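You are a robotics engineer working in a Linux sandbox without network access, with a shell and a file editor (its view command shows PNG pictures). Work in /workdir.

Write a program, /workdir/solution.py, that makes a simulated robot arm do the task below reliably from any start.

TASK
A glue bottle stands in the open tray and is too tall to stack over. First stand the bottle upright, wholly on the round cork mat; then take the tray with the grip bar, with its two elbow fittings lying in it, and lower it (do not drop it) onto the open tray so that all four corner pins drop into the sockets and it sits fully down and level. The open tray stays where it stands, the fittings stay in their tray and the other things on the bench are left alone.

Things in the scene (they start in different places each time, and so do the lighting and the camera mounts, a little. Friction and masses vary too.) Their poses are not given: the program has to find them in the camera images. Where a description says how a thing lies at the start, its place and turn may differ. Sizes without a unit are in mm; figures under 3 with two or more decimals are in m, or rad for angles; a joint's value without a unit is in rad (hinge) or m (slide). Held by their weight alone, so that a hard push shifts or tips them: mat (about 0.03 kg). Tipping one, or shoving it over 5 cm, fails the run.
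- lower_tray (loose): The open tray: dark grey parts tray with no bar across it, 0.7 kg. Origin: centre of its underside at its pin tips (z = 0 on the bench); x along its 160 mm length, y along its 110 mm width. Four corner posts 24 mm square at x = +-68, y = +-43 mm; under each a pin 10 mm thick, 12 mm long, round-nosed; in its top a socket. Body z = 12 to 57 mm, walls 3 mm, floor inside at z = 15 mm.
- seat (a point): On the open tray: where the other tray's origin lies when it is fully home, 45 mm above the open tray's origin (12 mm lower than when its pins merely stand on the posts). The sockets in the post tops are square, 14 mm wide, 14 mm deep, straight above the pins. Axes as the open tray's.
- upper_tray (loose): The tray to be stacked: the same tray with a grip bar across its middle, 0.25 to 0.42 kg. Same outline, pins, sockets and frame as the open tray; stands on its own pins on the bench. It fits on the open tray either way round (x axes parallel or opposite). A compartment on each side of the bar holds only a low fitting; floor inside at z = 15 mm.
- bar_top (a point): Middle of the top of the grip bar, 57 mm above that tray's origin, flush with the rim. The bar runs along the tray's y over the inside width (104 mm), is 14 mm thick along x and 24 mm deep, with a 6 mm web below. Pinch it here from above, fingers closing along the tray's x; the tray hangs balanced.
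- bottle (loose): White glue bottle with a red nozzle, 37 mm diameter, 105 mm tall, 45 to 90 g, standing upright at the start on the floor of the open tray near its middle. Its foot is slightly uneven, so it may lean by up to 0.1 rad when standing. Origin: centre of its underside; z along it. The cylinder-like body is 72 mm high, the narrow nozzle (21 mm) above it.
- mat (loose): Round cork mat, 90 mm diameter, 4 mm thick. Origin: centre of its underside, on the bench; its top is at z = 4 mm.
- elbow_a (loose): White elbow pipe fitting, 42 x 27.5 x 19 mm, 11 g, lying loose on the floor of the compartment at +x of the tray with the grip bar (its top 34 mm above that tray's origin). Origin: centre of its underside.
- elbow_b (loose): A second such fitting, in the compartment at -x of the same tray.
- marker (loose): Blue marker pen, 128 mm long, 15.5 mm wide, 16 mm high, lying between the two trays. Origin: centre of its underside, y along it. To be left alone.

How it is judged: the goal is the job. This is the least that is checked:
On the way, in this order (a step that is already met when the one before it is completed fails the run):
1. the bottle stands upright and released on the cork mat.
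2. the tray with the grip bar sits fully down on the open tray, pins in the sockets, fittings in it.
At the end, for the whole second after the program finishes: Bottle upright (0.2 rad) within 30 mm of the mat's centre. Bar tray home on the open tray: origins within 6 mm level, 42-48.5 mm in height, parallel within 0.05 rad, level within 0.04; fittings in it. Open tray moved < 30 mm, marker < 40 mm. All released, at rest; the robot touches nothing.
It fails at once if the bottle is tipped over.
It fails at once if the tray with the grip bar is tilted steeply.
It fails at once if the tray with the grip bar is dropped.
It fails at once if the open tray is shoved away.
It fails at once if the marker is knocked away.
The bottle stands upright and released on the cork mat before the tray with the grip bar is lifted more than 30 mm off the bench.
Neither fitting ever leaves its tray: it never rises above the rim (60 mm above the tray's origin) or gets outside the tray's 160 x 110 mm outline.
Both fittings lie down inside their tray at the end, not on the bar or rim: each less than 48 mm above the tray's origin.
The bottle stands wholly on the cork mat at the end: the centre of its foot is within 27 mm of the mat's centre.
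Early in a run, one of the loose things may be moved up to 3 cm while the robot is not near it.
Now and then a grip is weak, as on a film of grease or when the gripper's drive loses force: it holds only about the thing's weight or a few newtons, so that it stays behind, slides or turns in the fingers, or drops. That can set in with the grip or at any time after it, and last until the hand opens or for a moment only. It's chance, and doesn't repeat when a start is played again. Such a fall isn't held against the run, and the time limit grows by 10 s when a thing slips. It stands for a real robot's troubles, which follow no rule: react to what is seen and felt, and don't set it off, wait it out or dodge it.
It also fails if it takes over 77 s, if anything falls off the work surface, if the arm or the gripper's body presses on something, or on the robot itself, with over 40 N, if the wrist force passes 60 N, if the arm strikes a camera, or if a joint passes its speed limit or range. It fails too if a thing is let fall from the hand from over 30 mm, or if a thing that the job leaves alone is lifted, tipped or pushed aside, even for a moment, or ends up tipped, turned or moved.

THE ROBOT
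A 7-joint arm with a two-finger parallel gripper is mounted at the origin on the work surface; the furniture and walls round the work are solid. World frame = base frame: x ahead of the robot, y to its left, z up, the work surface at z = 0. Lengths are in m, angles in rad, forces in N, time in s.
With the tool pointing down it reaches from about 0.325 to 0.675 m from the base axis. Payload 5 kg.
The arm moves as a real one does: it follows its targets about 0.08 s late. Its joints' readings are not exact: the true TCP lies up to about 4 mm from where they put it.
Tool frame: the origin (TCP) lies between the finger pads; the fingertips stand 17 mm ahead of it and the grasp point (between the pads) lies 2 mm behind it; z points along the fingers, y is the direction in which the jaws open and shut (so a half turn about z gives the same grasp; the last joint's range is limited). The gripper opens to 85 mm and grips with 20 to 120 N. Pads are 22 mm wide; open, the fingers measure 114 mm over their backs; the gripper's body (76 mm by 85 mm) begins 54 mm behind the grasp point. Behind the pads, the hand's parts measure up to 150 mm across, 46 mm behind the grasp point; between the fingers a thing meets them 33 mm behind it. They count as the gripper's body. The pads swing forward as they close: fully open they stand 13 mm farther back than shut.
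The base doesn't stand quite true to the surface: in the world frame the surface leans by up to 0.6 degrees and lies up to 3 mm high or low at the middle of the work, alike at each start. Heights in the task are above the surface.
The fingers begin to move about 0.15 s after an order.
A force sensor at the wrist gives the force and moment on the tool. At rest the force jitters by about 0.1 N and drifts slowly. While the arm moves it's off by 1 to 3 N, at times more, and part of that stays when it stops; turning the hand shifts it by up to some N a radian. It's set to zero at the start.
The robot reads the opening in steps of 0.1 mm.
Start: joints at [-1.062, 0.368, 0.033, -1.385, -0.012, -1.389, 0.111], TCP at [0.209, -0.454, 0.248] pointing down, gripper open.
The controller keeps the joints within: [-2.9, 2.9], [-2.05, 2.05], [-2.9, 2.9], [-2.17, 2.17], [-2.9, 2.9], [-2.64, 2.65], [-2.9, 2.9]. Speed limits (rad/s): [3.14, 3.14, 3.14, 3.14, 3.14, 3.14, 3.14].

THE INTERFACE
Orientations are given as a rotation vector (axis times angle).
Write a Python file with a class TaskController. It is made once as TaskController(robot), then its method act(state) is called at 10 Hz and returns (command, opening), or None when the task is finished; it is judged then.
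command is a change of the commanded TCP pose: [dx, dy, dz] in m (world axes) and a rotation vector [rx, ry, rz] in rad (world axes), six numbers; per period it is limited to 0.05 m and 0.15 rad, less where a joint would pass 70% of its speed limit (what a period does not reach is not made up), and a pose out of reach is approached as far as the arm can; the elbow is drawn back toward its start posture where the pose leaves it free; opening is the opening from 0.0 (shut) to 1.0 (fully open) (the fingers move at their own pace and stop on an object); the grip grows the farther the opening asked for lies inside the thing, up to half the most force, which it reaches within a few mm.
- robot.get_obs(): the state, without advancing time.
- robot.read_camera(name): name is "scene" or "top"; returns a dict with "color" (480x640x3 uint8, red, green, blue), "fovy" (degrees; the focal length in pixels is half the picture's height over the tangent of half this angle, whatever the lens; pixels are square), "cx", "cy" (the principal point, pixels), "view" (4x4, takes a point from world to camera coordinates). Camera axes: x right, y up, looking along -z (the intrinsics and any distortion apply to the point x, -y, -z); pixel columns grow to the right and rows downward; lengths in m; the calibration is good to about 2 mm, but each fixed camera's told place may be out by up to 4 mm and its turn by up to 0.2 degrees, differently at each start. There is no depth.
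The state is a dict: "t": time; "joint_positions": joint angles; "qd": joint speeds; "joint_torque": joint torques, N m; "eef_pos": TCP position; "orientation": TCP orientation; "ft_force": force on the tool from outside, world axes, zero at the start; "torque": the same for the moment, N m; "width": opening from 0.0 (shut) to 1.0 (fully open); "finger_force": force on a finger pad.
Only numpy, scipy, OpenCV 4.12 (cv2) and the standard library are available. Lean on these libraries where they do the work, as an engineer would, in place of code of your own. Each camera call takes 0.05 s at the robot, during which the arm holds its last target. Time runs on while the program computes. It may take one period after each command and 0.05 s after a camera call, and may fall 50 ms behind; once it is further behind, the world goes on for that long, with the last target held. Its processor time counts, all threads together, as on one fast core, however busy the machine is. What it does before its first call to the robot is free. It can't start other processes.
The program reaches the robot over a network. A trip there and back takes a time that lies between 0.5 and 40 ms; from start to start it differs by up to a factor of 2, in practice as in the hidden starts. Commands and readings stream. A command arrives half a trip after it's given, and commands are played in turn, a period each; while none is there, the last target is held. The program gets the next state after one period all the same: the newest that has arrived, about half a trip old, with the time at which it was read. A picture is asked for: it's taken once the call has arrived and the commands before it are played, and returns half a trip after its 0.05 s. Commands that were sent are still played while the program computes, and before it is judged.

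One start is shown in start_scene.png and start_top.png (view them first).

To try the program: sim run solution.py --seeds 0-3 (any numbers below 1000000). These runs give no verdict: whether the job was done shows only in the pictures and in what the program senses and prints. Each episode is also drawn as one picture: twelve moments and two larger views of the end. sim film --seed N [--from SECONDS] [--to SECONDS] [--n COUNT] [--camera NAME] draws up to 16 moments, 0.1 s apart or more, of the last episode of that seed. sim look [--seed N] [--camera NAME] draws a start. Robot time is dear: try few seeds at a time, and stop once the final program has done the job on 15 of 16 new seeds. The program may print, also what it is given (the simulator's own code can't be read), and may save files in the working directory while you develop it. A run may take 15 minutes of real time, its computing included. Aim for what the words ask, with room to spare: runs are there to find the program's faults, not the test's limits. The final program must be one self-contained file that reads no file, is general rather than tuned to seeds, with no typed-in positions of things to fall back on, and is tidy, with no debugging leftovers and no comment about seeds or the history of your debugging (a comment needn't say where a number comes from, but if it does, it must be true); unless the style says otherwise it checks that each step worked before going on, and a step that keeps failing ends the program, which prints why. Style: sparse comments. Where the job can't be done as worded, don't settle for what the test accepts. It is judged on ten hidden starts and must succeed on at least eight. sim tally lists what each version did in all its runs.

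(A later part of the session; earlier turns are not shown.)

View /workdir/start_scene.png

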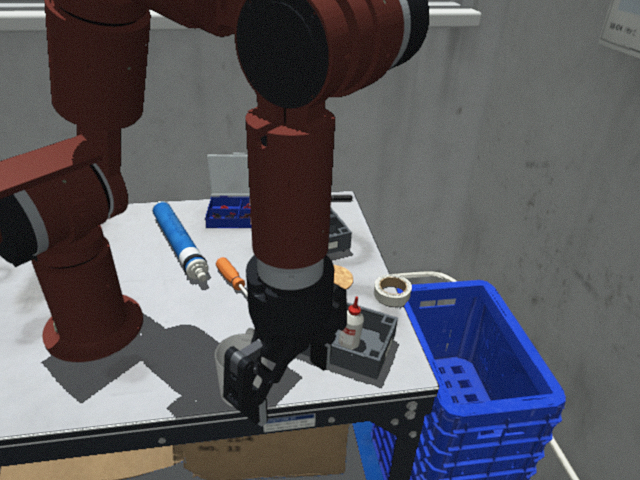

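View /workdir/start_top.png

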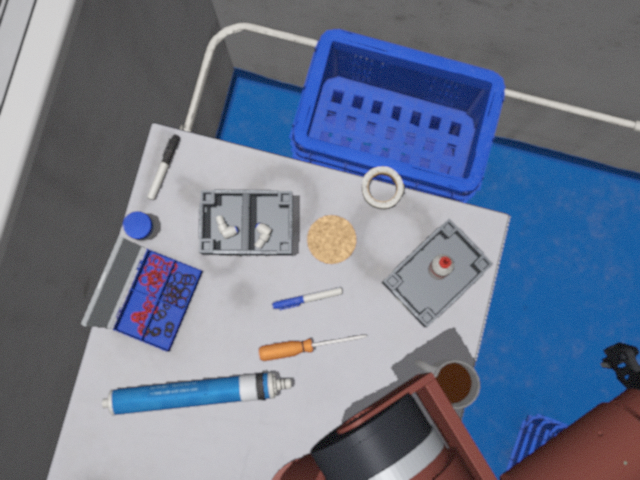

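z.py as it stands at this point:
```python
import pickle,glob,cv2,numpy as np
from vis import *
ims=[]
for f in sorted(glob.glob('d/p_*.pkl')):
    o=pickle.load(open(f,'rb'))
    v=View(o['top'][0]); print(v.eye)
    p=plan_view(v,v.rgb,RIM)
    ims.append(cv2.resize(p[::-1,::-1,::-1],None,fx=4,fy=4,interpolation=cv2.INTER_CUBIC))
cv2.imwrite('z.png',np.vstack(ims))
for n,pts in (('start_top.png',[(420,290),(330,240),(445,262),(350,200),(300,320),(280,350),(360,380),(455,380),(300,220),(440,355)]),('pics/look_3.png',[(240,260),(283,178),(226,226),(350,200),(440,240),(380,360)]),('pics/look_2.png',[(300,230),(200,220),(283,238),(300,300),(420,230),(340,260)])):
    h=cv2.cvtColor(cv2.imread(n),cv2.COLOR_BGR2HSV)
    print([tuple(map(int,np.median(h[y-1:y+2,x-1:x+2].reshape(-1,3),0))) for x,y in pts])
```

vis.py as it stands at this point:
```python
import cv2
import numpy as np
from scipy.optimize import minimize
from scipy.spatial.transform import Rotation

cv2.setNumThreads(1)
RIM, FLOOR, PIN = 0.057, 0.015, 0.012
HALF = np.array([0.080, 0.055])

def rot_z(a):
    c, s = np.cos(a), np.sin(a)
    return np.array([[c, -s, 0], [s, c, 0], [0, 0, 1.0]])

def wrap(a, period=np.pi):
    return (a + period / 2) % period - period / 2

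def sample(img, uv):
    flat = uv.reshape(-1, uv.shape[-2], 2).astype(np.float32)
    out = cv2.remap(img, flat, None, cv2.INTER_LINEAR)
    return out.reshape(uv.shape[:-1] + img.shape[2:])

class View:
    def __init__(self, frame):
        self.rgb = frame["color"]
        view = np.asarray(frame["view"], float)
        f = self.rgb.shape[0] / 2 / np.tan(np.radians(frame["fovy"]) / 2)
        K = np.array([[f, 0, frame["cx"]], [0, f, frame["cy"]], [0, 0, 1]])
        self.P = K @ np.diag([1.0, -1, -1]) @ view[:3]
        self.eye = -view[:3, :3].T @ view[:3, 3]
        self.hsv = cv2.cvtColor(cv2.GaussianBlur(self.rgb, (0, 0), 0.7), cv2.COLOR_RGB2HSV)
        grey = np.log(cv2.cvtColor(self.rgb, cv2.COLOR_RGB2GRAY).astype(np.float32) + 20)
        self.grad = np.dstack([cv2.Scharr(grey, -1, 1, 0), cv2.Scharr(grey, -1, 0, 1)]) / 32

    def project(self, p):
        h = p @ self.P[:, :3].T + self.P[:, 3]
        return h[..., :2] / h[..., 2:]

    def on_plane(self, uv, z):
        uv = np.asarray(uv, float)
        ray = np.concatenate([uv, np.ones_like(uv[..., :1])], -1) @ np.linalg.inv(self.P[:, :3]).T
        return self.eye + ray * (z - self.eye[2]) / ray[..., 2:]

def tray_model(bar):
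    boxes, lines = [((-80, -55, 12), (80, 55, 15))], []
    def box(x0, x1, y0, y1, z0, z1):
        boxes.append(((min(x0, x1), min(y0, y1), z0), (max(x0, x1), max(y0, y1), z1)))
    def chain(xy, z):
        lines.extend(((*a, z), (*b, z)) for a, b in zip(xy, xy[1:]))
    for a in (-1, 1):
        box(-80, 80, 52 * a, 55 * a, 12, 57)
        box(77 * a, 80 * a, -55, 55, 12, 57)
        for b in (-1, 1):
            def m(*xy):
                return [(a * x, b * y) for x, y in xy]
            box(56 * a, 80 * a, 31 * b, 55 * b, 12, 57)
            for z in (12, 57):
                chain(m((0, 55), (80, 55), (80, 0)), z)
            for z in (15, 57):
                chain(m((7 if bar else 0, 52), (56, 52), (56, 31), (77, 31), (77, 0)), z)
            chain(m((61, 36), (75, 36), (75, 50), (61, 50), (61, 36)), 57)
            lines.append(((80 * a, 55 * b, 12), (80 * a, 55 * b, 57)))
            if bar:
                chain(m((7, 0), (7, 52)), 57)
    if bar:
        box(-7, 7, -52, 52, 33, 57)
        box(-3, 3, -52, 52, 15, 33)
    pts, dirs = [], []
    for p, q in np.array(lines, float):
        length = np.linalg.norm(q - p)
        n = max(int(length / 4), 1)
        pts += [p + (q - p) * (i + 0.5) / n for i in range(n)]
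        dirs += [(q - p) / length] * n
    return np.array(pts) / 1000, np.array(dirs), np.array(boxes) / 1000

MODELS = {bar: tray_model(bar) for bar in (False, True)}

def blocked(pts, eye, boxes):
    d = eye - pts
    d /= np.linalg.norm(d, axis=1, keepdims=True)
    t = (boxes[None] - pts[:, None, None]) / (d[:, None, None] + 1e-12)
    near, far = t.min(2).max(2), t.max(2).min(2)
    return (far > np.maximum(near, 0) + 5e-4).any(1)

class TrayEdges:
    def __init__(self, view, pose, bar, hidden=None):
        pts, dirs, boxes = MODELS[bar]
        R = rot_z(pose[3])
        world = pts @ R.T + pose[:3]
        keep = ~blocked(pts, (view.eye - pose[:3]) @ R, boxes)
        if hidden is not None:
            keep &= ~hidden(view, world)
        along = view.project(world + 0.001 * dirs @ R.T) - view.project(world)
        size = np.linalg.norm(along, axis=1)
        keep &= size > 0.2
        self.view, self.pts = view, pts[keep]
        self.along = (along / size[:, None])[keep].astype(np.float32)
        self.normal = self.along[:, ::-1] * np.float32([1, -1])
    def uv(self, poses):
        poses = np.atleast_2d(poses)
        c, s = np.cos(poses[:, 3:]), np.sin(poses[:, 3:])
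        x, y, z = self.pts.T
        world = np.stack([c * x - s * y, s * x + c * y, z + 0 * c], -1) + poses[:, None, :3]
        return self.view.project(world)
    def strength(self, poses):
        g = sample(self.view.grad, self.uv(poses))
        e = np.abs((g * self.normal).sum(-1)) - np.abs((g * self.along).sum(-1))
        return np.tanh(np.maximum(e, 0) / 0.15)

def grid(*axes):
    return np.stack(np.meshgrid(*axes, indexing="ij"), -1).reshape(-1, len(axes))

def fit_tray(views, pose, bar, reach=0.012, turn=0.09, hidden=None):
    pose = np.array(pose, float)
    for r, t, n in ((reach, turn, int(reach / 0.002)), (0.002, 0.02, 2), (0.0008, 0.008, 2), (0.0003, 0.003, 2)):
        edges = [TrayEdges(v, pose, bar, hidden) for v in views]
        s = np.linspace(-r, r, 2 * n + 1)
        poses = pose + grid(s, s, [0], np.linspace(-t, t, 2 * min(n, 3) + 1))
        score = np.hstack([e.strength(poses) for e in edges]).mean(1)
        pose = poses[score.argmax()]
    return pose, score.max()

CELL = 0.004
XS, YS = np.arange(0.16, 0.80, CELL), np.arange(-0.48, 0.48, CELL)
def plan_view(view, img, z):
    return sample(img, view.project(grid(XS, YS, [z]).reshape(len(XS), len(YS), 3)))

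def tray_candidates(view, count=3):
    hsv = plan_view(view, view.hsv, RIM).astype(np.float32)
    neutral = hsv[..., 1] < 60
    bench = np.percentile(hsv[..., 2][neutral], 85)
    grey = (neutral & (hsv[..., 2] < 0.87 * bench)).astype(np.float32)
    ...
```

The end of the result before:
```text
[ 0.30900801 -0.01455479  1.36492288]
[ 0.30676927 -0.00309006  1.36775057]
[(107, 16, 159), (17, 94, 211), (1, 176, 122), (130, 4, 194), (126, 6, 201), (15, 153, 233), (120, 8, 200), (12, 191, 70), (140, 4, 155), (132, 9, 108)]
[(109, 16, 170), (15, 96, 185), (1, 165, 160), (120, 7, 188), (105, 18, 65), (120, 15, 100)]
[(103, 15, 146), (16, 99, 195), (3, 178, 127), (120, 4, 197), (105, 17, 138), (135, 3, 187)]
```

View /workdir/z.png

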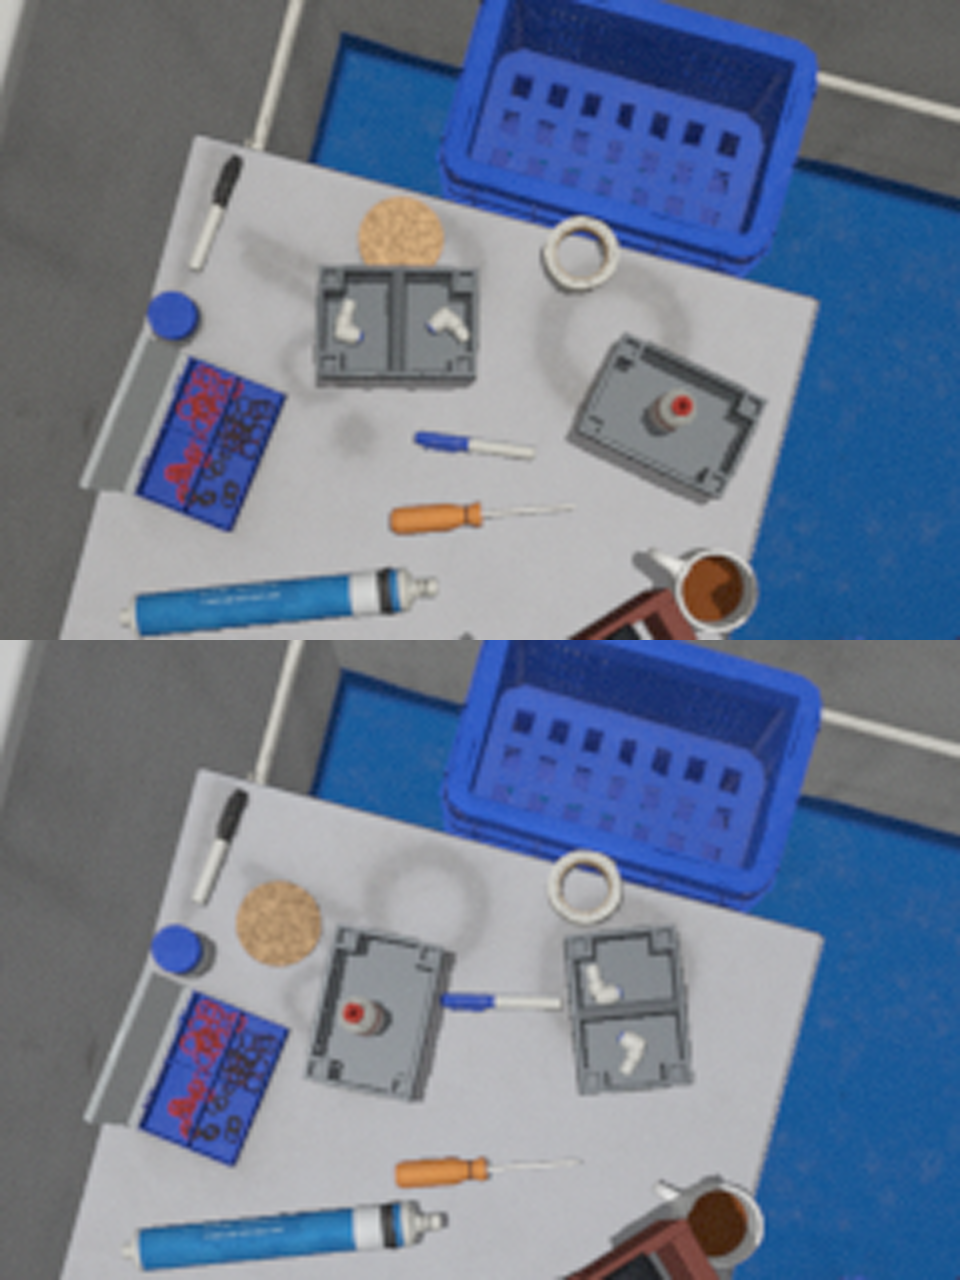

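```bash
cd /workdir; python3 - <<'E'
s=open('vis.py').read()
s=s[:s.index('def tray_candidates')]
s+='''def outline_kernels():
    kernels = []
    xy = grid(*[np.arange(-27, 28) * CELL] * 2, [0])
    for yaw in np.arange(0, np.pi, np.pi / 36):
        d = np.abs(xy @ rot_z(yaw))[:, :2] - (HALF - 0.001)
        line = np.exp(-(d / 0.004) ** 2) * (d[:, ::-1] < 0)
        kernel = (line[:, 0] - line[:, 1]) / line.sum()
        inside = (d < 0).all(1) / (d < 0).all(1).sum()
        kernels.append((yaw, *[k.reshape(55, 55).astype(np.float32) for k in (kernel, inside)]))
    return kernels
KERNELS = outline_kernels()

def tray_candidates(view, count=4):
    hsv = plan_view(view, view.hsv, RIM).astype(np.float32)
    level = np.log(hsv[..., 2] + 20)
    g = (cv2.Sobel(level, -1, 0, 1) + 1j * cv2.Sobel(level, -1, 1, 0)) / 8
    field = np.tanh(np.abs(g) / 0.06) * np.exp(2j * np.angle(g))
    bench = np.percentile(hsv[..., 2][hsv[..., 1] < 50], 85)
    grey = ((hsv[..., 1] < 50) & (hsv[..., 2] < 0.93 * bench)).astype(np.float32)
    scores = np.array([cv2.filter2D((field * np.exp(-2j * yaw)).real.astype(np.float32), -1, edge)
                       * cv2.filter2D(grey, -1, inside) for yaw, edge, inside in KERNELS])
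    best, which = scores.max(0), scores.argmax(0)
    found = []
    for _ in range(count):
        i, j = np.unravel_index(best.argmax(), best.shape)
        found.append((np.array([XS[i], YS[j], 0, KERNELS[which[i, j]][0]]),best[i,j]))
        cv2.circle(best, (int(j), int(i)), int(0.08 / CELL), 0, -1)
    return found

def blobs(mask, least):
    n, label, stats, centre = cv2.connectedComponentsWithStats(mask.astype(np.uint8))
    return [(label == i, centre[i], stats[i, 4]) for i in range(1, n) if stats[i, 4] >= least]

def red_mask(view):
    h, s, v = cv2.split(view.hsv)
    return ((h < 7) | (h > 173)) & (s > 130) & (v > 90)

def find_mat(view):
    h, s, v = cv2.split(view.hsv)
    cork = ((h > 9) & (h < 24) & (s > 50) & (s < 140) & (v > 70)).astype(np.float32)
    plan = plan_view(view, cork, 0.004)
    r = np.linalg.norm(grid(*[np.arange(-15, 16) * CELL] * 2), axis=1).reshape(31, 31)
    disc = np.clip((0.045 - r) / CELL + 0.5, 0, 1)
    ring = (r < 0.058) * (1 - disc)
    score = cv2.filter2D(plan, -1, ((disc - ring) / disc.sum()).astype(np.float32))
    i, j = np.unravel_index(score.argmax(), score.shape)
    return np.array([XS[i], YS[j]]), score.max()

def draw(img, view, pose, bar, k, off=(0,0), col=(0,255,0), hidden=None):
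    e = TrayEdges(view, np.array(pose), bar, hidden)
    for u in e.uv(np.array(pose))[0]:
        q=((u-off)+0.5)*k-0.5
        cv2.circle(img, (int(round(q[0])),int(round(q[1]))), 1, col, -1)
'''
open('vis.py','w').write(s)
E
cat > z.py <<'E'
import pickle,glob,cv2,numpy as np,time
from vis import *
np.set_printoptions(precision=4,suppress=True)
ims=[]
for f in sorted(glob.glob('d/p_*.pkl')):
  o=pickle.load(open(f,'rb'))
  for fr in o['top']:
    v=View(fr); t=time.time()
    c=tray_candidates(v); print('t',time.time()-t, find_mat(v), [(v.on_plane(b[1],.105),b[2]) for b in blobs(red_mask(v),30)])
    im=cv2.resize(v.rgb[140:340,180:520,::-1],None,fx=4,fy=4,interpolation=cv2.INTER_CUBIC)
    for p,s in c:
        t=time.time()
        r=[fit_tray([v],p,b) for b in (False,True)]
        print(p,s,r,time.time()-t)
        b=int(r[1][1]>r[0][1])
        draw(im,v,r[b][0],bool(b),4,(180,140))
  ims.append(im)
cv2.imwrite('z.png',np.vstack(ims))
E
python3 z.py
```

View /workdir/z.png

```text
t 0.7895660400390625 (array([0.572, 0.08 ]), np.float32(0.8296321)) [(array([ 0.3888, -0.1972,  0.105 ]), np.int32(89)), (array([0.3894, 0.2646, 0.105 ]), np.int32(106)), (array([0.3289, 0.2823, 0.105 ]), np.int32(111)), (array([ 0.1672, -0.5269,  0.105 ]), np.int32(35)), (array([ 0.1344, -0.502 ,  0.105 ]), np.int32(32)), (array([ 0.1317, -0.488 ,  0.105 ]), np.int32(31)), (array([ 0.095 , -0.4232,  0.105 ]), np.int32(165)), (array([ 0.0711, -0.3822,  0.105 ]), np.int32(34)), (array([ 0.0587, -0.51  ,  0.105 ]), np.int32(56)), (array([ 0.0583, -0.3638,  0.105 ]), np.int32(54)), (array([ 0.0628, -0.4018,  0.105 ]), np.int32(34)), (array([ 0.0591, -0.2167,  0.105 ]), np.int32(33)), (array([ 0.0487, -0.2032,  0.105 ]), np.int32(37)), (array([ 0.0451, -0.3753,  0.105 ]), np.int32(39)), (array([ 0.0409, -0.5055,  0.105 ]), np.int32(33)), (array([ 0.0396, -0.5237,  0.105 ]), np.int32(39))]
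[0.476  0.08   0.     1.5708] 0.75812155 [(array([0.4766, 0.0803, 0.    , 1.5533]), np.float32(0.46689624)), (array([0.4766, 0.0795, 0.    , 1.5538]), np.float32(0.46247587))] 0.8040170669555664
[ 0.384  -0.196   0.      1.1345] 0.68975395 [(array([ 0.3828, -0.1914,  0.    ,  1.1065]), np.float32(0.432487)), (array([ 0.3823, -0.1956,  0.    ,  1.126 ]), np.float32(0.3897527))] 0.22080445289611816
[ 0.656 -0.404  0.     1.309] 0.4049991 [(array([ 0.6554, -0.4047,  0.    ,  1.3205]), np.float32(0.22528726)), (array([ 0.6553, -0.4049,  0.    ,  1.3175]), np.float32(0.1931154))] 0.17944717407226562
[0.792 0.08  0.    1.309] 0.32949248 [(array([0.7849, 0.0815, 0.    , 1.3175]), np.float32(0.22414589)), (array([0.7846, 0.0813, 0.    , 1.3215]), np.float32(0.19120616))] 0.18554449081420898
t 0.5551693439483643 (array([0.572, 0.08 ]), np.float32(0.83016396)) [(array([ 0.3889, -0.1971,  0.105 ]), np.int32(88)), (array([0.3894, 0.2646, 0.105 ]), np.int32(107)), (array([0.3287, 0.2826, 0.105 ]), np.int32(112)), (array([ 0.1669, -0.5288,  0.105 ]), np.int32(47)), (array([ 0.1496, -0.5285,  0.105 ]), np.int32(41)), (array([ 0.1397, -0.4856,  0.105 ]), np.int32(38)), (array([ 0.1307, -0.5088,  0.105 ]), np.int32(52)), (array([ 0.1246, -0.4834,  0.105 ]), np.int32(44)), (array([ 0.1127, -0.4461,  0.105 ]), np.int32(33)), (array([ 0.1015, -0.434 ,  0.105 ]), np.int32(59)), (array([ 0.0979, -0.4732,  0.105 ]), np.int32(32)), (array([ 0.0743, -0.4052,  0.105 ]), np.int32(79)), (array([ 0.0631, -0.5258,  0.105 ]), np.int32(59)), (array([ 0.0605, -0.2232,  0.105 ]), np.int32(31)), (array([ 0.051 , -0.3549,  0.105 ]), np.int32(77))]
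[0.476  0.08   0.     1.5708] 0.7576897 [(array([0.4767, 0.0803, 0.    , 1.5533]), np.float32(0.4667936)), (array([0.4766, 0.0799, 0.    , 1.5543]), np.float32(0.46227345))] 0.29168128967285156
[ 0.384  -0.196   0.      1.1345] 0.6937662 [(array([ 0.3826, -0.191 ,  0.    ,  1.105 ]), np.float32(0.43343493)), (array([ 0.3836, -0.1917,  0.    ,  1.119 ]), np.float32(0.38411093))] 0.19151663780212402
[ 0.656 -0.404  0.     1.309] 0.40115133 [(array([ 0.6554, -0.4048,  0.    ,  1.319 ]), np.float32(0.22377829)), (array([ 0.655 , -0.4048,  0.    ,  1.317 ]), np.float32(0.19212618))] 0.2449655532836914
[0.792 0.08  0.    1.309] 0.325896 [(array([0.7849, 0.0816, 0.    , 1.321 ]), np.float32(0.22793508)), (array([0.8024, 0.0765, 0.    , 1.288 ]), np.float32(0.18857819))] 0.20256829261779785
t 0.5302679538726807 (array([0.524, 0.208]), np.float32(0.9239816)) [(array([0.4203, 0.1197, 0.105 ]), np.int32(83)), (array([0.395 , 0.2615, 0.105 ]), np.int32(91)), (array([0.3324, 0.2816, 0.105 ]), np.int32(87))]
[0.424  0.104  0.     2.8798] 0.7191379 [(array([0.4243, 0.1019, 0.    , 2.9258]), np.float32(0.38893414)), (array([0.424 , 0.102 , 0.    , 2.9273]), np.float32(0.3528355))] 0.18317699432373047
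[ 0.428  -0.152   0.      0.0873] 0.6947586 [(array([ 0.4278, -0.1566,  0.    ,  0.0963]), np.float32(0.41069314)), (array([ 0.4276, -0.1566,  0.    ,  0.0933]), np.float32(0.4140935))] 0.1650376319885254
[ 0.66  -0.408  0.     1.309] 0.41717547 [(array([ 0.674 , -0.4202,  0.    ,  1.308 ]), np.float32(0.25407407)), (array([ 0.6583, -0.4081,  0.    ,  1.3045]), np.float32(0.17976603))] 0.2243952751159668
[0.748  0.256  0.     2.8798] 0.31137416 [(array([0.7458, 0.2568, 0.    , 2.8838]), np.float32(0.21958025)), (array([0.7458, 0.2569, 0.    , 2.8838]), np.float32(0.19704619))] 0.17083048820495605
t 0.5233230590820312 (array([0.524, 0.208]), np.float32(0.92498964)) [(array([0.4203, 0.1198, 0.105 ]), np.int32(82)), (array([0.3952, 0.2613, 0.105 ]), np.int32(94)), (array([0.3323, 0.2815, 0.105 ]), np.int32(86))]
[0.424  0.104  0.     2.8798] 0.71911705 [(array([0.4254, 0.1068, 0.    , 2.9298]), np.float32(0.3848471)), (array([0.4254, 0.1066, 0.    , 2.9268]), np.float32(0.35379195))] 0.44472789764404297
[ 0.428  -0.152   0.      0.0873] 0.69343686 [(array([ 0.4278, -0.1566,  0.    ,  0.0973]), np.float32(0.40878573)), (array([ 0.4276, -0.1566,  0.    ,  0.0943]), np.float32(0.41170368))] 0.18169188499450684
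[ 0.66  -0.408  0.     1.309] 0.41668692 [(array([ 0.674 , -0.4205,  0.    ,  1.308 ]), np.float32(0.25322816)), (array([ 0.6586, -0.4071,  0.    ,  1.2895]), np.float32(0.18045188))] 0.2645745277404785
[0.748  0.256  0.     2.8798] 0.3080763 [(array([0.7456, 0.2566, 0.    , 2.8813]), np.float32(0.2180039)), (array([0.7456, 0.2568, 0.    , 2.8828]), np.float32(0.19587629))] 0.3629753589630127
```

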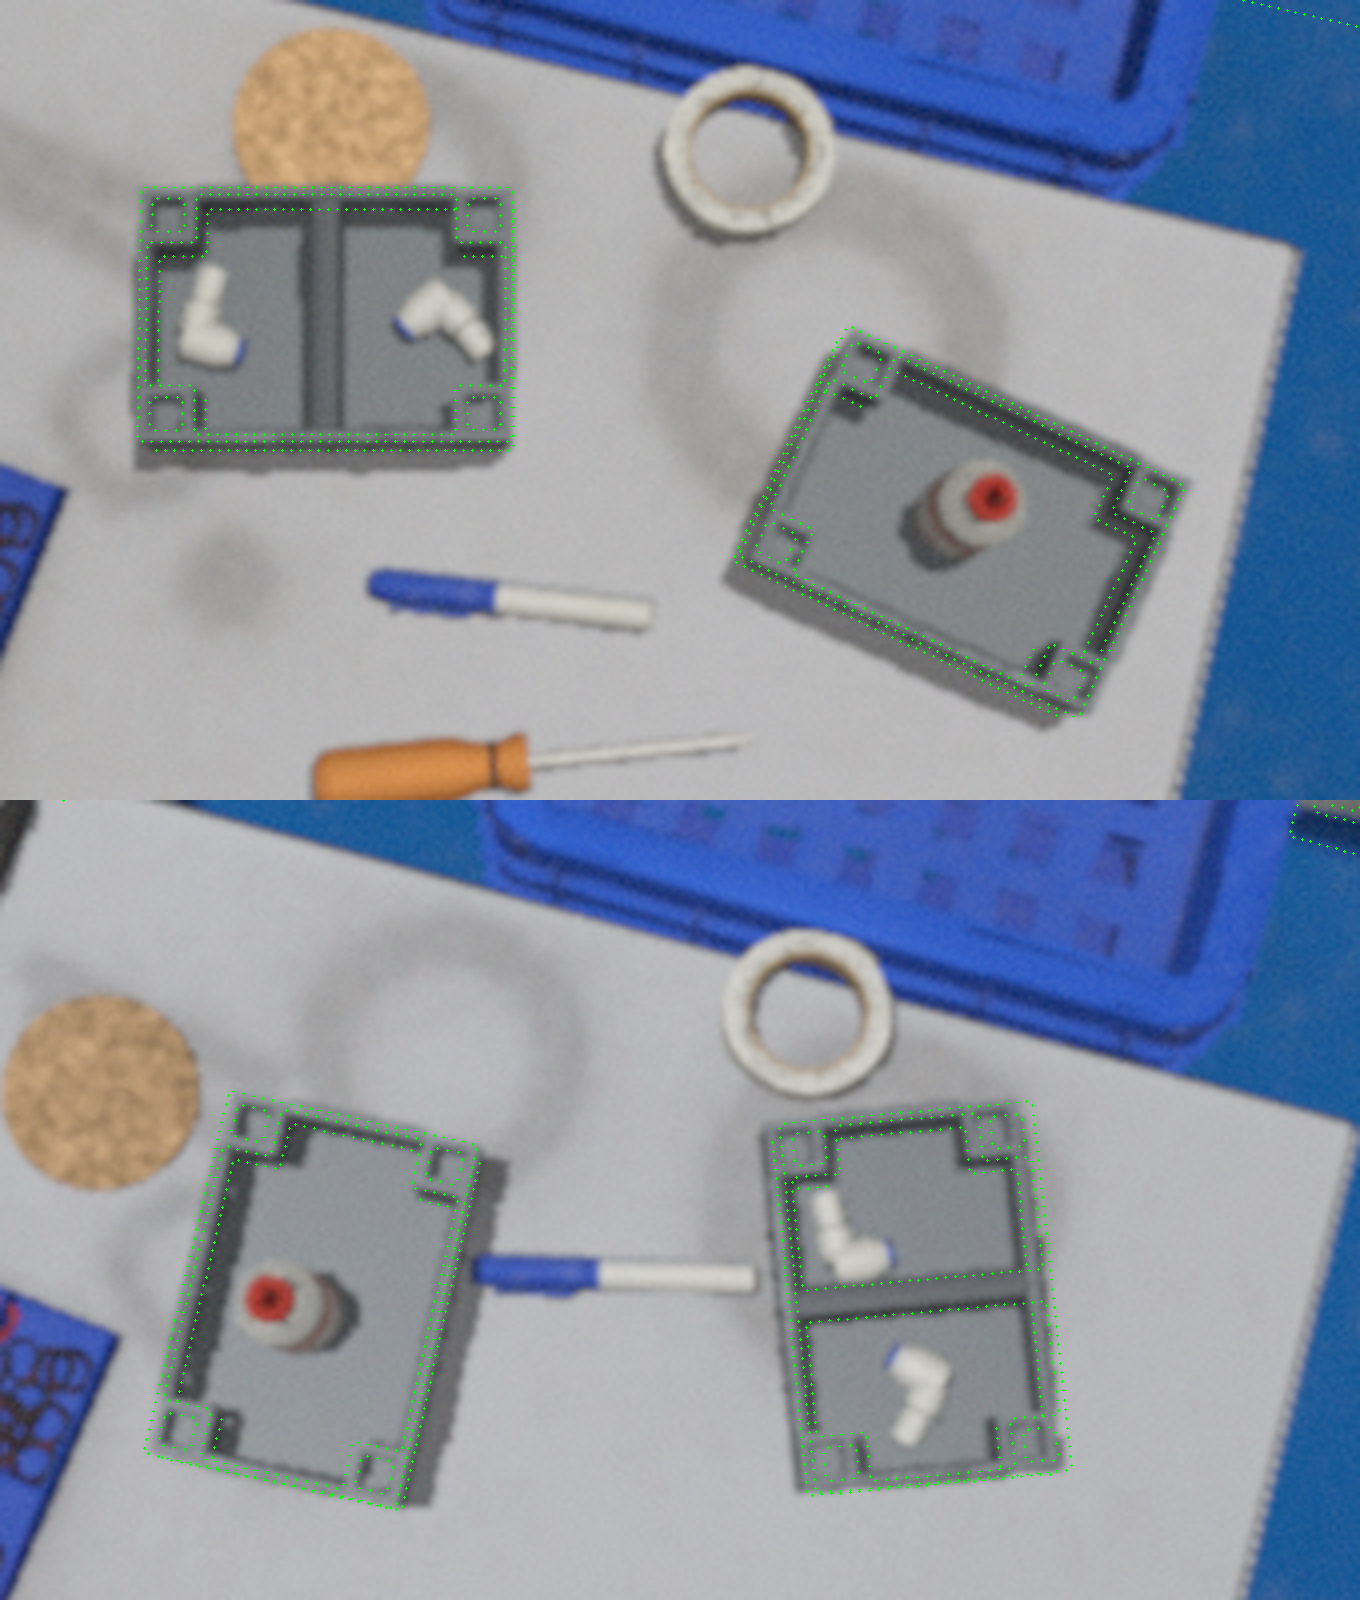

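```bash
cd /workdir; python3 - <<'E'
s=open('vis.py').read()
a=s.index('def tray_model'); b=s.index('def grid(')
s=s[:a]+'''def tray_model(bar):
    """Edge samples (point, direction, brighter side, on the outline) and the tray's solid boxes."""
    chains = [([(80, 0), (80, 55), (0, 55)], 57, True),
              ([(0, 55), (80, 55), (80, 0)], 12, False),
              ([(7 if bar else 0, 52), (56, 52), (56, 31), (77, 31), (77, 0)], 57, False),
              ([(77, 0), (77, 31), (56, 31), (56, 52), (7 if bar else 0, 52)], 15, False),
              ([(61, 36), (61, 50), (75, 50), (75, 36), (61, 36)], 57, False)]
    solids = [[(0, 0, 12), (80, 55, 15)], [(0, 52, 12), (80, 55, 57)],
              [(77, 0, 12), (80, 55, 57)], [(56, 31, 12), (80, 55, 57)]]
    if bar:
        chains.append(([(7, 0), (7, 52)], 57, False))
        solids += [[(0, 0, 33), (7, 52, 57)], [(0, 0, 15), (3, 52, 33)]]
    rows = []
    for corners, z, outline in chains:
        for p, q in zip(corners, corners[1:]):
            p, q = np.array([*p, z]) / 1000, np.array([*q, z]) / 1000
            n = round(np.linalg.norm(q - p) / 0.005)
            d = (q - p) / np.linalg.norm(q - p)
            rows += [(p + (q - p) * (i + 0.5) / n, d, (-d[1], d[0], 0), [outline] * 3) for i in range(n)]
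    mirrors = [(a, b, 1) for a in (-1, 1) for b in (-1, 1)]
    rows = np.vstack([np.array(rows, float) * m for m in mirrors])
    boxes = np.sort(np.vstack([np.array(solids) / 1000 * m for m in mirrors]), axis=1)
    return rows[:, 0], rows[:, 1], rows[:, 2], rows[:, 3, 2] > 0, boxes

MODELS = {bar: tray_model(bar) for bar in (False, True)}

def blocked(pts, eye, boxes):
    d = eye - pts
    d /= np.linalg.norm(d, axis=1, keepdims=True)
    t = (boxes[None] - pts[:, None, None]) / (d[:, None, None] + 1e-12)
    near, far = t.min(2).max(2), t.max(2).min(2)
    return (far > np.maximum(near, 0) + 5e-4).any(1)

class TrayEdges:
    def __init__(self, view, pose, bar, hidden=None):
        pts, dirs, side, outline, boxes = MODELS[bar]
        R = rot_z(pose[3])
        world, eye = pts @ R.T + pose[:3], (view.eye - pose[:3]) @ R
        keep = ~blocked(pts, eye, boxes)
        if hidden is not None:
            keep &= ~hidden(view, world)
        uv = view.project(world)
        along = view.project(world + 0.001 * dirs @ R.T) - uv
        along /= np.linalg.norm(along, axis=1, keepdims=True)
        normal = along[:, ::-1] * [1, -1]
        normal *= np.sign(((view.project(world + 0.001 * side @ R.T) - uv) * normal).sum(1))[:, None]
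        self.view, self.pts = view, pts[keep]
        self.along, self.normal = along[keep].astype(np.float32), normal[keep].astype(np.float32)
        self.either = (outline & (((eye - pts) * side).sum(1) > 0))[keep]
    def uv(self, poses):
        poses = np.atleast_2d(poses)
        c, s = np.cos(poses[:, 3:]), np.sin(poses[:, 3:])
        x, y, z = self.pts.T
        world = np.stack([c * x - s * y, s * x + c * y, z + 0 * c], -1) + poses[:, None, :3]
        return self.view.project(world)
    def strength(self, poses):
        g = sample(self.view.grad, self.uv(poses))
        e = np.einsum('pnk,nk->pn', g, self.normal)
        return np.tanh(np.where(self.either, np.abs(e), e) / 0.2)

'''+s[b:]
open('vis.py','w').write(s)
E
sed -i 's/, \[(v.on_plane(b\[1\].*$/)/; s/for p,s in c:/for p,s in c[:3]:/' z.py; python3 z.py
```

View /workdir/z.png

```text
t 0.8165857791900635 (array([0.572, 0.08 ]), np.float32(0.8296321))
[0.476  0.08   0.     1.5708] 0.75812155 [(array([0.4768, 0.0808, 0.    , 1.5533]), np.float32(0.37708846)), (array([0.4768, 0.0809, 0.    , 1.5533]), np.float32(0.3331734))] 0.4445967674255371
[ 0.384  -0.196   0.      1.1345] 0.68975395 [(array([ 0.3826, -0.195 ,  0.    ,  1.1245]), np.float32(0.37417176)), (array([ 0.3826, -0.195 ,  0.    ,  1.1245]), np.float32(0.32777807))] 0.10700321197509766
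[ 0.656 -0.404  0.     1.309] 0.4049991 [(array([ 0.6422, -0.3991,  0.    ,  1.296 ]), np.float32(0.11116754)), (array([ 0.643 , -0.3966,  0.    ,  1.313 ]), np.float32(0.0985033))] 0.10628414154052734
t 0.544487714767456 (array([0.572, 0.08 ]), np.float32(0.83016396))
[0.476  0.08   0.     1.5708] 0.7576897 [(array([0.4768, 0.0809, 0.    , 1.5533]), np.float32(0.3765622)), (array([0.4768, 0.0809, 0.    , 1.5533]), np.float32(0.33415258))] 0.48966217041015625
[ 0.384  -0.196   0.      1.1345] 0.6937662 [(array([ 0.3826, -0.195 ,  0.    ,  1.1245]), np.float32(0.36991885)), (array([ 0.3828, -0.1948,  0.    ,  1.1245]), np.float32(0.3245541))] 0.15914106369018555
[ 0.656 -0.404  0.     1.309] 0.40115133 [(array([ 0.6436, -0.3953,  0.    ,  1.292 ]), np.float32(0.1100954)), (array([ 0.643, -0.395,  0.   ,  1.303]), np.float32(0.09735952))] 0.13616585731506348
t 0.5658125877380371 (array([0.524, 0.208]), np.float32(0.9239816))
[0.424  0.104  0.     2.8798] 0.7191379 [(array([0.4254, 0.1046, 0.    , 2.9258]), np.float32(0.27055252)), (array([0.4256, 0.1046, 0.    , 2.9243]), np.float32(0.23780733))] 0.14429378509521484
[ 0.428  -0.152   0.      0.0873] 0.6947586 [(array([ 0.4288, -0.1508,  0.    ,  0.1013]), np.float32(0.32292148)), (array([ 0.4293, -0.1507,  0.    ,  0.1013]), np.float32(0.28714544))] 0.14290237426757812
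[ 0.66  -0.408  0.     1.309] 0.41717547 [(array([ 0.6483, -0.3972,  0.    ,  1.2985]), np.float32(0.08714657)), (array([ 0.6492, -0.393 ,  0.    ,  1.3245]), np.float32(0.081455745))] 0.13431572914123535
t 0.5425965785980225 (array([0.524, 0.208]), np.float32(0.92498964))
[0.424  0.104  0.     2.8798] 0.71911705 [(array([0.4254, 0.1048, 0.    , 2.9258]), np.float32(0.2775954)), (array([0.4254, 0.1048, 0.    , 2.9258]), np.float32(0.2449305))] 0.32393908500671387
[ 0.428  -0.152   0.      0.0873] 0.69343686 [(array([ 0.4288, -0.1508,  0.    ,  0.1013]), np.float32(0.32288477)), (array([ 0.4293, -0.1507,  0.    ,  0.1013]), np.float32(0.2882753))] 0.33356714248657227
[ 0.66  -0.408  0.     1.309] 0.41668692 [(array([ 0.6489, -0.3937,  0.    ,  1.3315]), np.float32(0.09248599)), (array([ 0.649 , -0.3933,  0.    ,  1.337 ]), np.float32(0.08133865))] 0.1817481517791748
```

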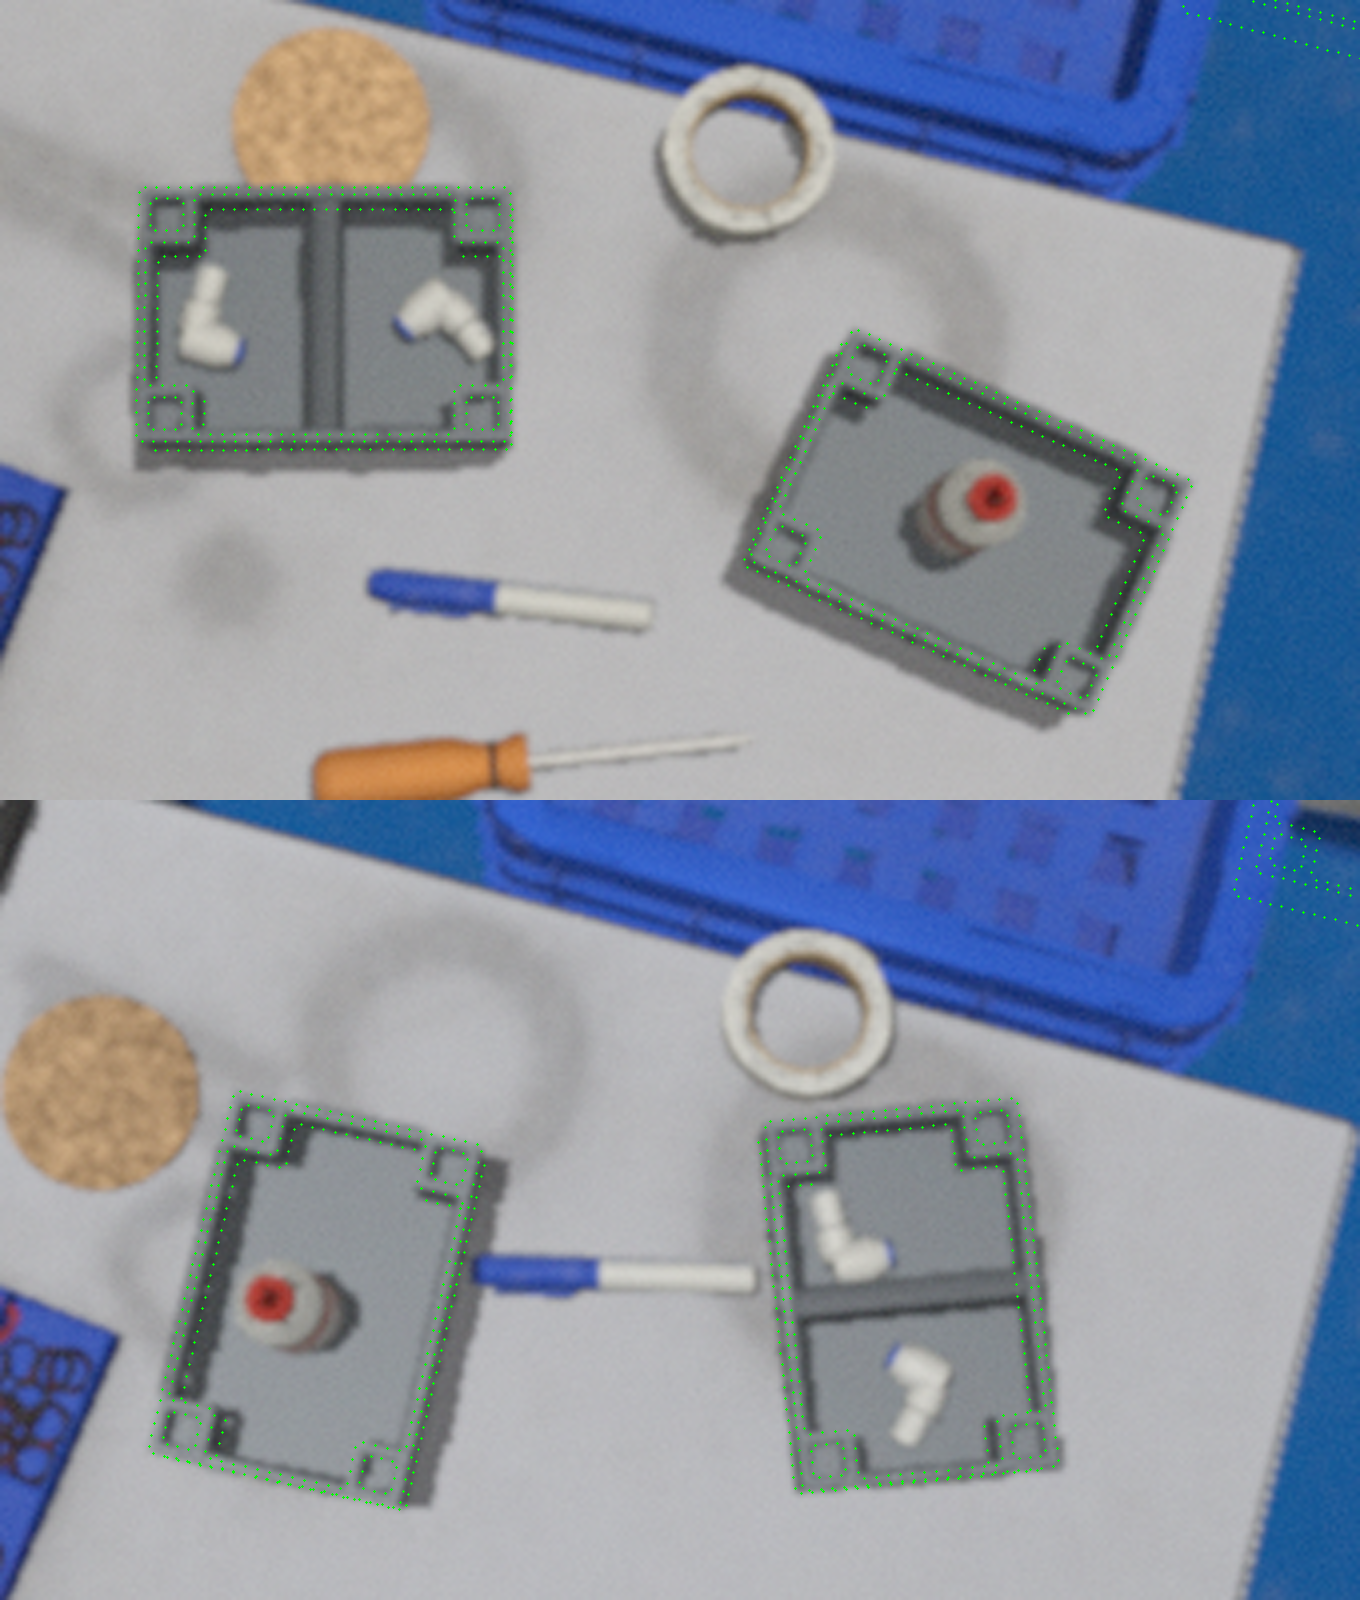

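```bash
cd /workdir; cat > dev1.txt <<'E'

import pickle, time
np.set_printoptions(precision=4,suppress=True,linewidth=200)
DOWN = np.diag([1.0, -1, -1])
class TaskController:
    def __init__(s, robot):
        s.robot=robot; s.g=s.run(); s.log=[]; s.ims=[]; s.ph=''; s.op=1.0; s.name='d/r_%d.pkl'%(time.time()%1e6)
    def act(s, st):
        s.st=st
        if not s.log:
            s.p=st['eef_pos'].copy(); s.R=Rotation.from_rotvec(st['orientation'])
        s.log.append((s.ph,st,s.p.copy(),s.op))
        try:
            return next(s.g)
        except StopIteration:
            pickle.dump((s.log,s.ims),open(s.name,'wb')); print(s.name)
            return None
    def snap(s,cam,tag):
        f=s.robot.read_camera(cam); s.ims.append((tag,cam,f,s.st)); return View(f)
    def both(s,tag):
        return s.snap('top',tag),s.snap('scene',tag)
    def step(s,p=None,R=None):
        p=s.p if p is None else np.array(p); R=s.R if R is None else R
        c=np.r_[p-s.p,(R*s.R.inv()).as_rotvec()]; s.p,s.R=p,R
        return c,s.op
    def wait(s,n):
        for _ in range(n): yield s.step()
    def yaw(s):
        m=s.R.as_matrix(); return np.arctan2(m[1,0],m[0,0])
    def move(s,p,yaw=None,v=0.25):
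        p0,y0=s.p.copy(),s.yaw(); p=np.array(p); yaw=y0 if yaw is None else yaw
        d=np.linalg.norm(p-p0)
        n=int(np.ceil(10*max(1.5*d/v,1.5*abs(yaw-y0)/1.2,np.sqrt(6*d/1.5),0.1)))
        for i in range(1,n+1):
            u=i/n; u=u*u*(3-2*u)
            yield s.step(p0+(p-p0)*u,Rotation.from_matrix(rot_z(y0+(yaw-y0)*u)@DOWN))
    def touch(s,zmin,v,lim):
        yield from s.wait(4)
        f0=s.st['ft_force'].copy()
        while s.p[2]>zmin and np.linalg.norm(s.st['ft_force']-f0)<lim:
            yield s.step(s.p-[0,0,v*0.1])
        yield from s.wait(4)
    def trays(s,v):
        r=[fit_tray([v],p,False) for p,_ in tray_candidates(v,2)]
        return [x[0] for x in r]
    def run(s):
        home=s.p.copy(); y0=s.yaw()
        top,_=s.both('start')
        T=s.trays(top); mat=find_mat(top)[0]
        reds=[top.on_plane(b[1],0.108) for b in blobs(red_mask(top),30)]
        d=np.array([[np.linalg.norm(r[:2]-t[:2]) for t in T] for r in reds]); i,j=np.unravel_index(d.argmin(),d.shape)
        b=reds[i]; lo,up=T[j],T[1-j]; print(b,lo,up,mat)
        az=np.arctan2(b[1],b[0]); yaw=az+wrap(lo[3]+np.pi/2-az)
        s.ph='to'; yield from s.move([b[0],b[1],0.2],yaw); yield from s.wait(3); s.both('overbottle')
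        s.ph='down'; yield from s.move([b[0],b[1],0.11],v=.15); yield from s.touch(0.089,0.02,5); s.both('atbottle')
        s.ph='close'; s.op=0.3; yield from s.wait(12); s.both('closed')
        s.ph='lift'; yield from s.move([b[0],b[1],0.16],v=.15); yield from s.wait(5); s.both('lifted')
        s.ph='carry'; yield from s.move([*mat,0.16]); yield from s.wait(3); s.both('overmat')
        s.ph='place'; yield from s.move([*mat,0.09],v=.15); yield from s.touch(0.068,0.008,3); s.both('onmat')
        s.ph='open'; s.op=0.7; yield from s.wait(8)
        s.ph='up'; yield from s.move([*mat,0.2]); yield from s.wait(2);s.both('left')
        s.ph='park'; yield from s.move([0.27,-0.36,0.24],y0); yield from s.wait(3); top,_=s.both('park')
        lo=fit_tray([top],lo,False,0.035)[0]; up=fit_tray([top],up,False,0.035)[0]; print(lo,up)
        az=np.arctan2(up[1],up[0]); yaw=az+wrap(up[3]+np.pi/2-az)
        s.op=0; s.ph='tobar'; yield from s.move([*up[:2],0.2],yaw); yield from s.wait(2); s.both('overbar')
        yield from s.move([*up[:2],0.084],v=.15)
        s.ph='touchbar'; yield from s.touch(0.064,0.008,4); s.both('touchbar'); z=s.st['eef_pos'][2]
        yield from s.move([*up[:2],z+0.01]); s.op=0.45; yield from s.wait(7)
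        s.ph='downbar'; yield from s.touch(z-0.017,0.02,5)
        s.ph='closebar'; s.op=0; yield from s.wait(12); s.both('barclosed'); zg=s.p[2]
        s.ph='liftbar'; yield from s.move([*up[:2],zg+0.015],v=.1); yield from s.wait(5); s.both('barlifted')
        yield from s.move([*up[:2],zg+0.13],v=.15)
        s.ph='carrybar'; yield from s.move([*lo[:2],zg+0.13],yaw+wrap(lo[3]-up[3]),v=.2); yield from s.wait(3); s.both('high')
        yield from s.move([*lo[:2],zg+0.066],v=.15); yield from s.wait(4); s.both('hover')
        s.ph='insert'; yield from s.touch(zg+0.038,0.006,8); s.both('in')
        s.ph='rel'; s.op=0.45; yield from s.wait(8); s.both('rel')
        yield from s.move([*lo[:2],0.22]); yield from s.move([0.27,-0.36,0.24],y0); yield from s.wait(3); s.both('end')
E
cat vis.py dev1.txt > dev1.py; sim run dev1.py --seeds 0
```

```text
seed 0: ran (49.37 s, 1.17 s of it while the program computed)
  peaks (forces smoothed over 0.04 s; joint_speed as a share of its limit): {'wrist_N': 28.53, 'joint_speed': 0.32}
  printed:
    [0.4201 0.1194 0.108 ] [0.4254 0.1046 0.     2.9258] [ 0.4288 -0.1508  0.      0.1013] [0.524 0.208]
    [0.4257 0.1046 0.     2.9258] [ 0.4288 -0.1508  0.      0.1013]
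    d/r_217296.pkl
seed 0 drawn, picture: /workdir/pics/film_3_0.png
1 run
```

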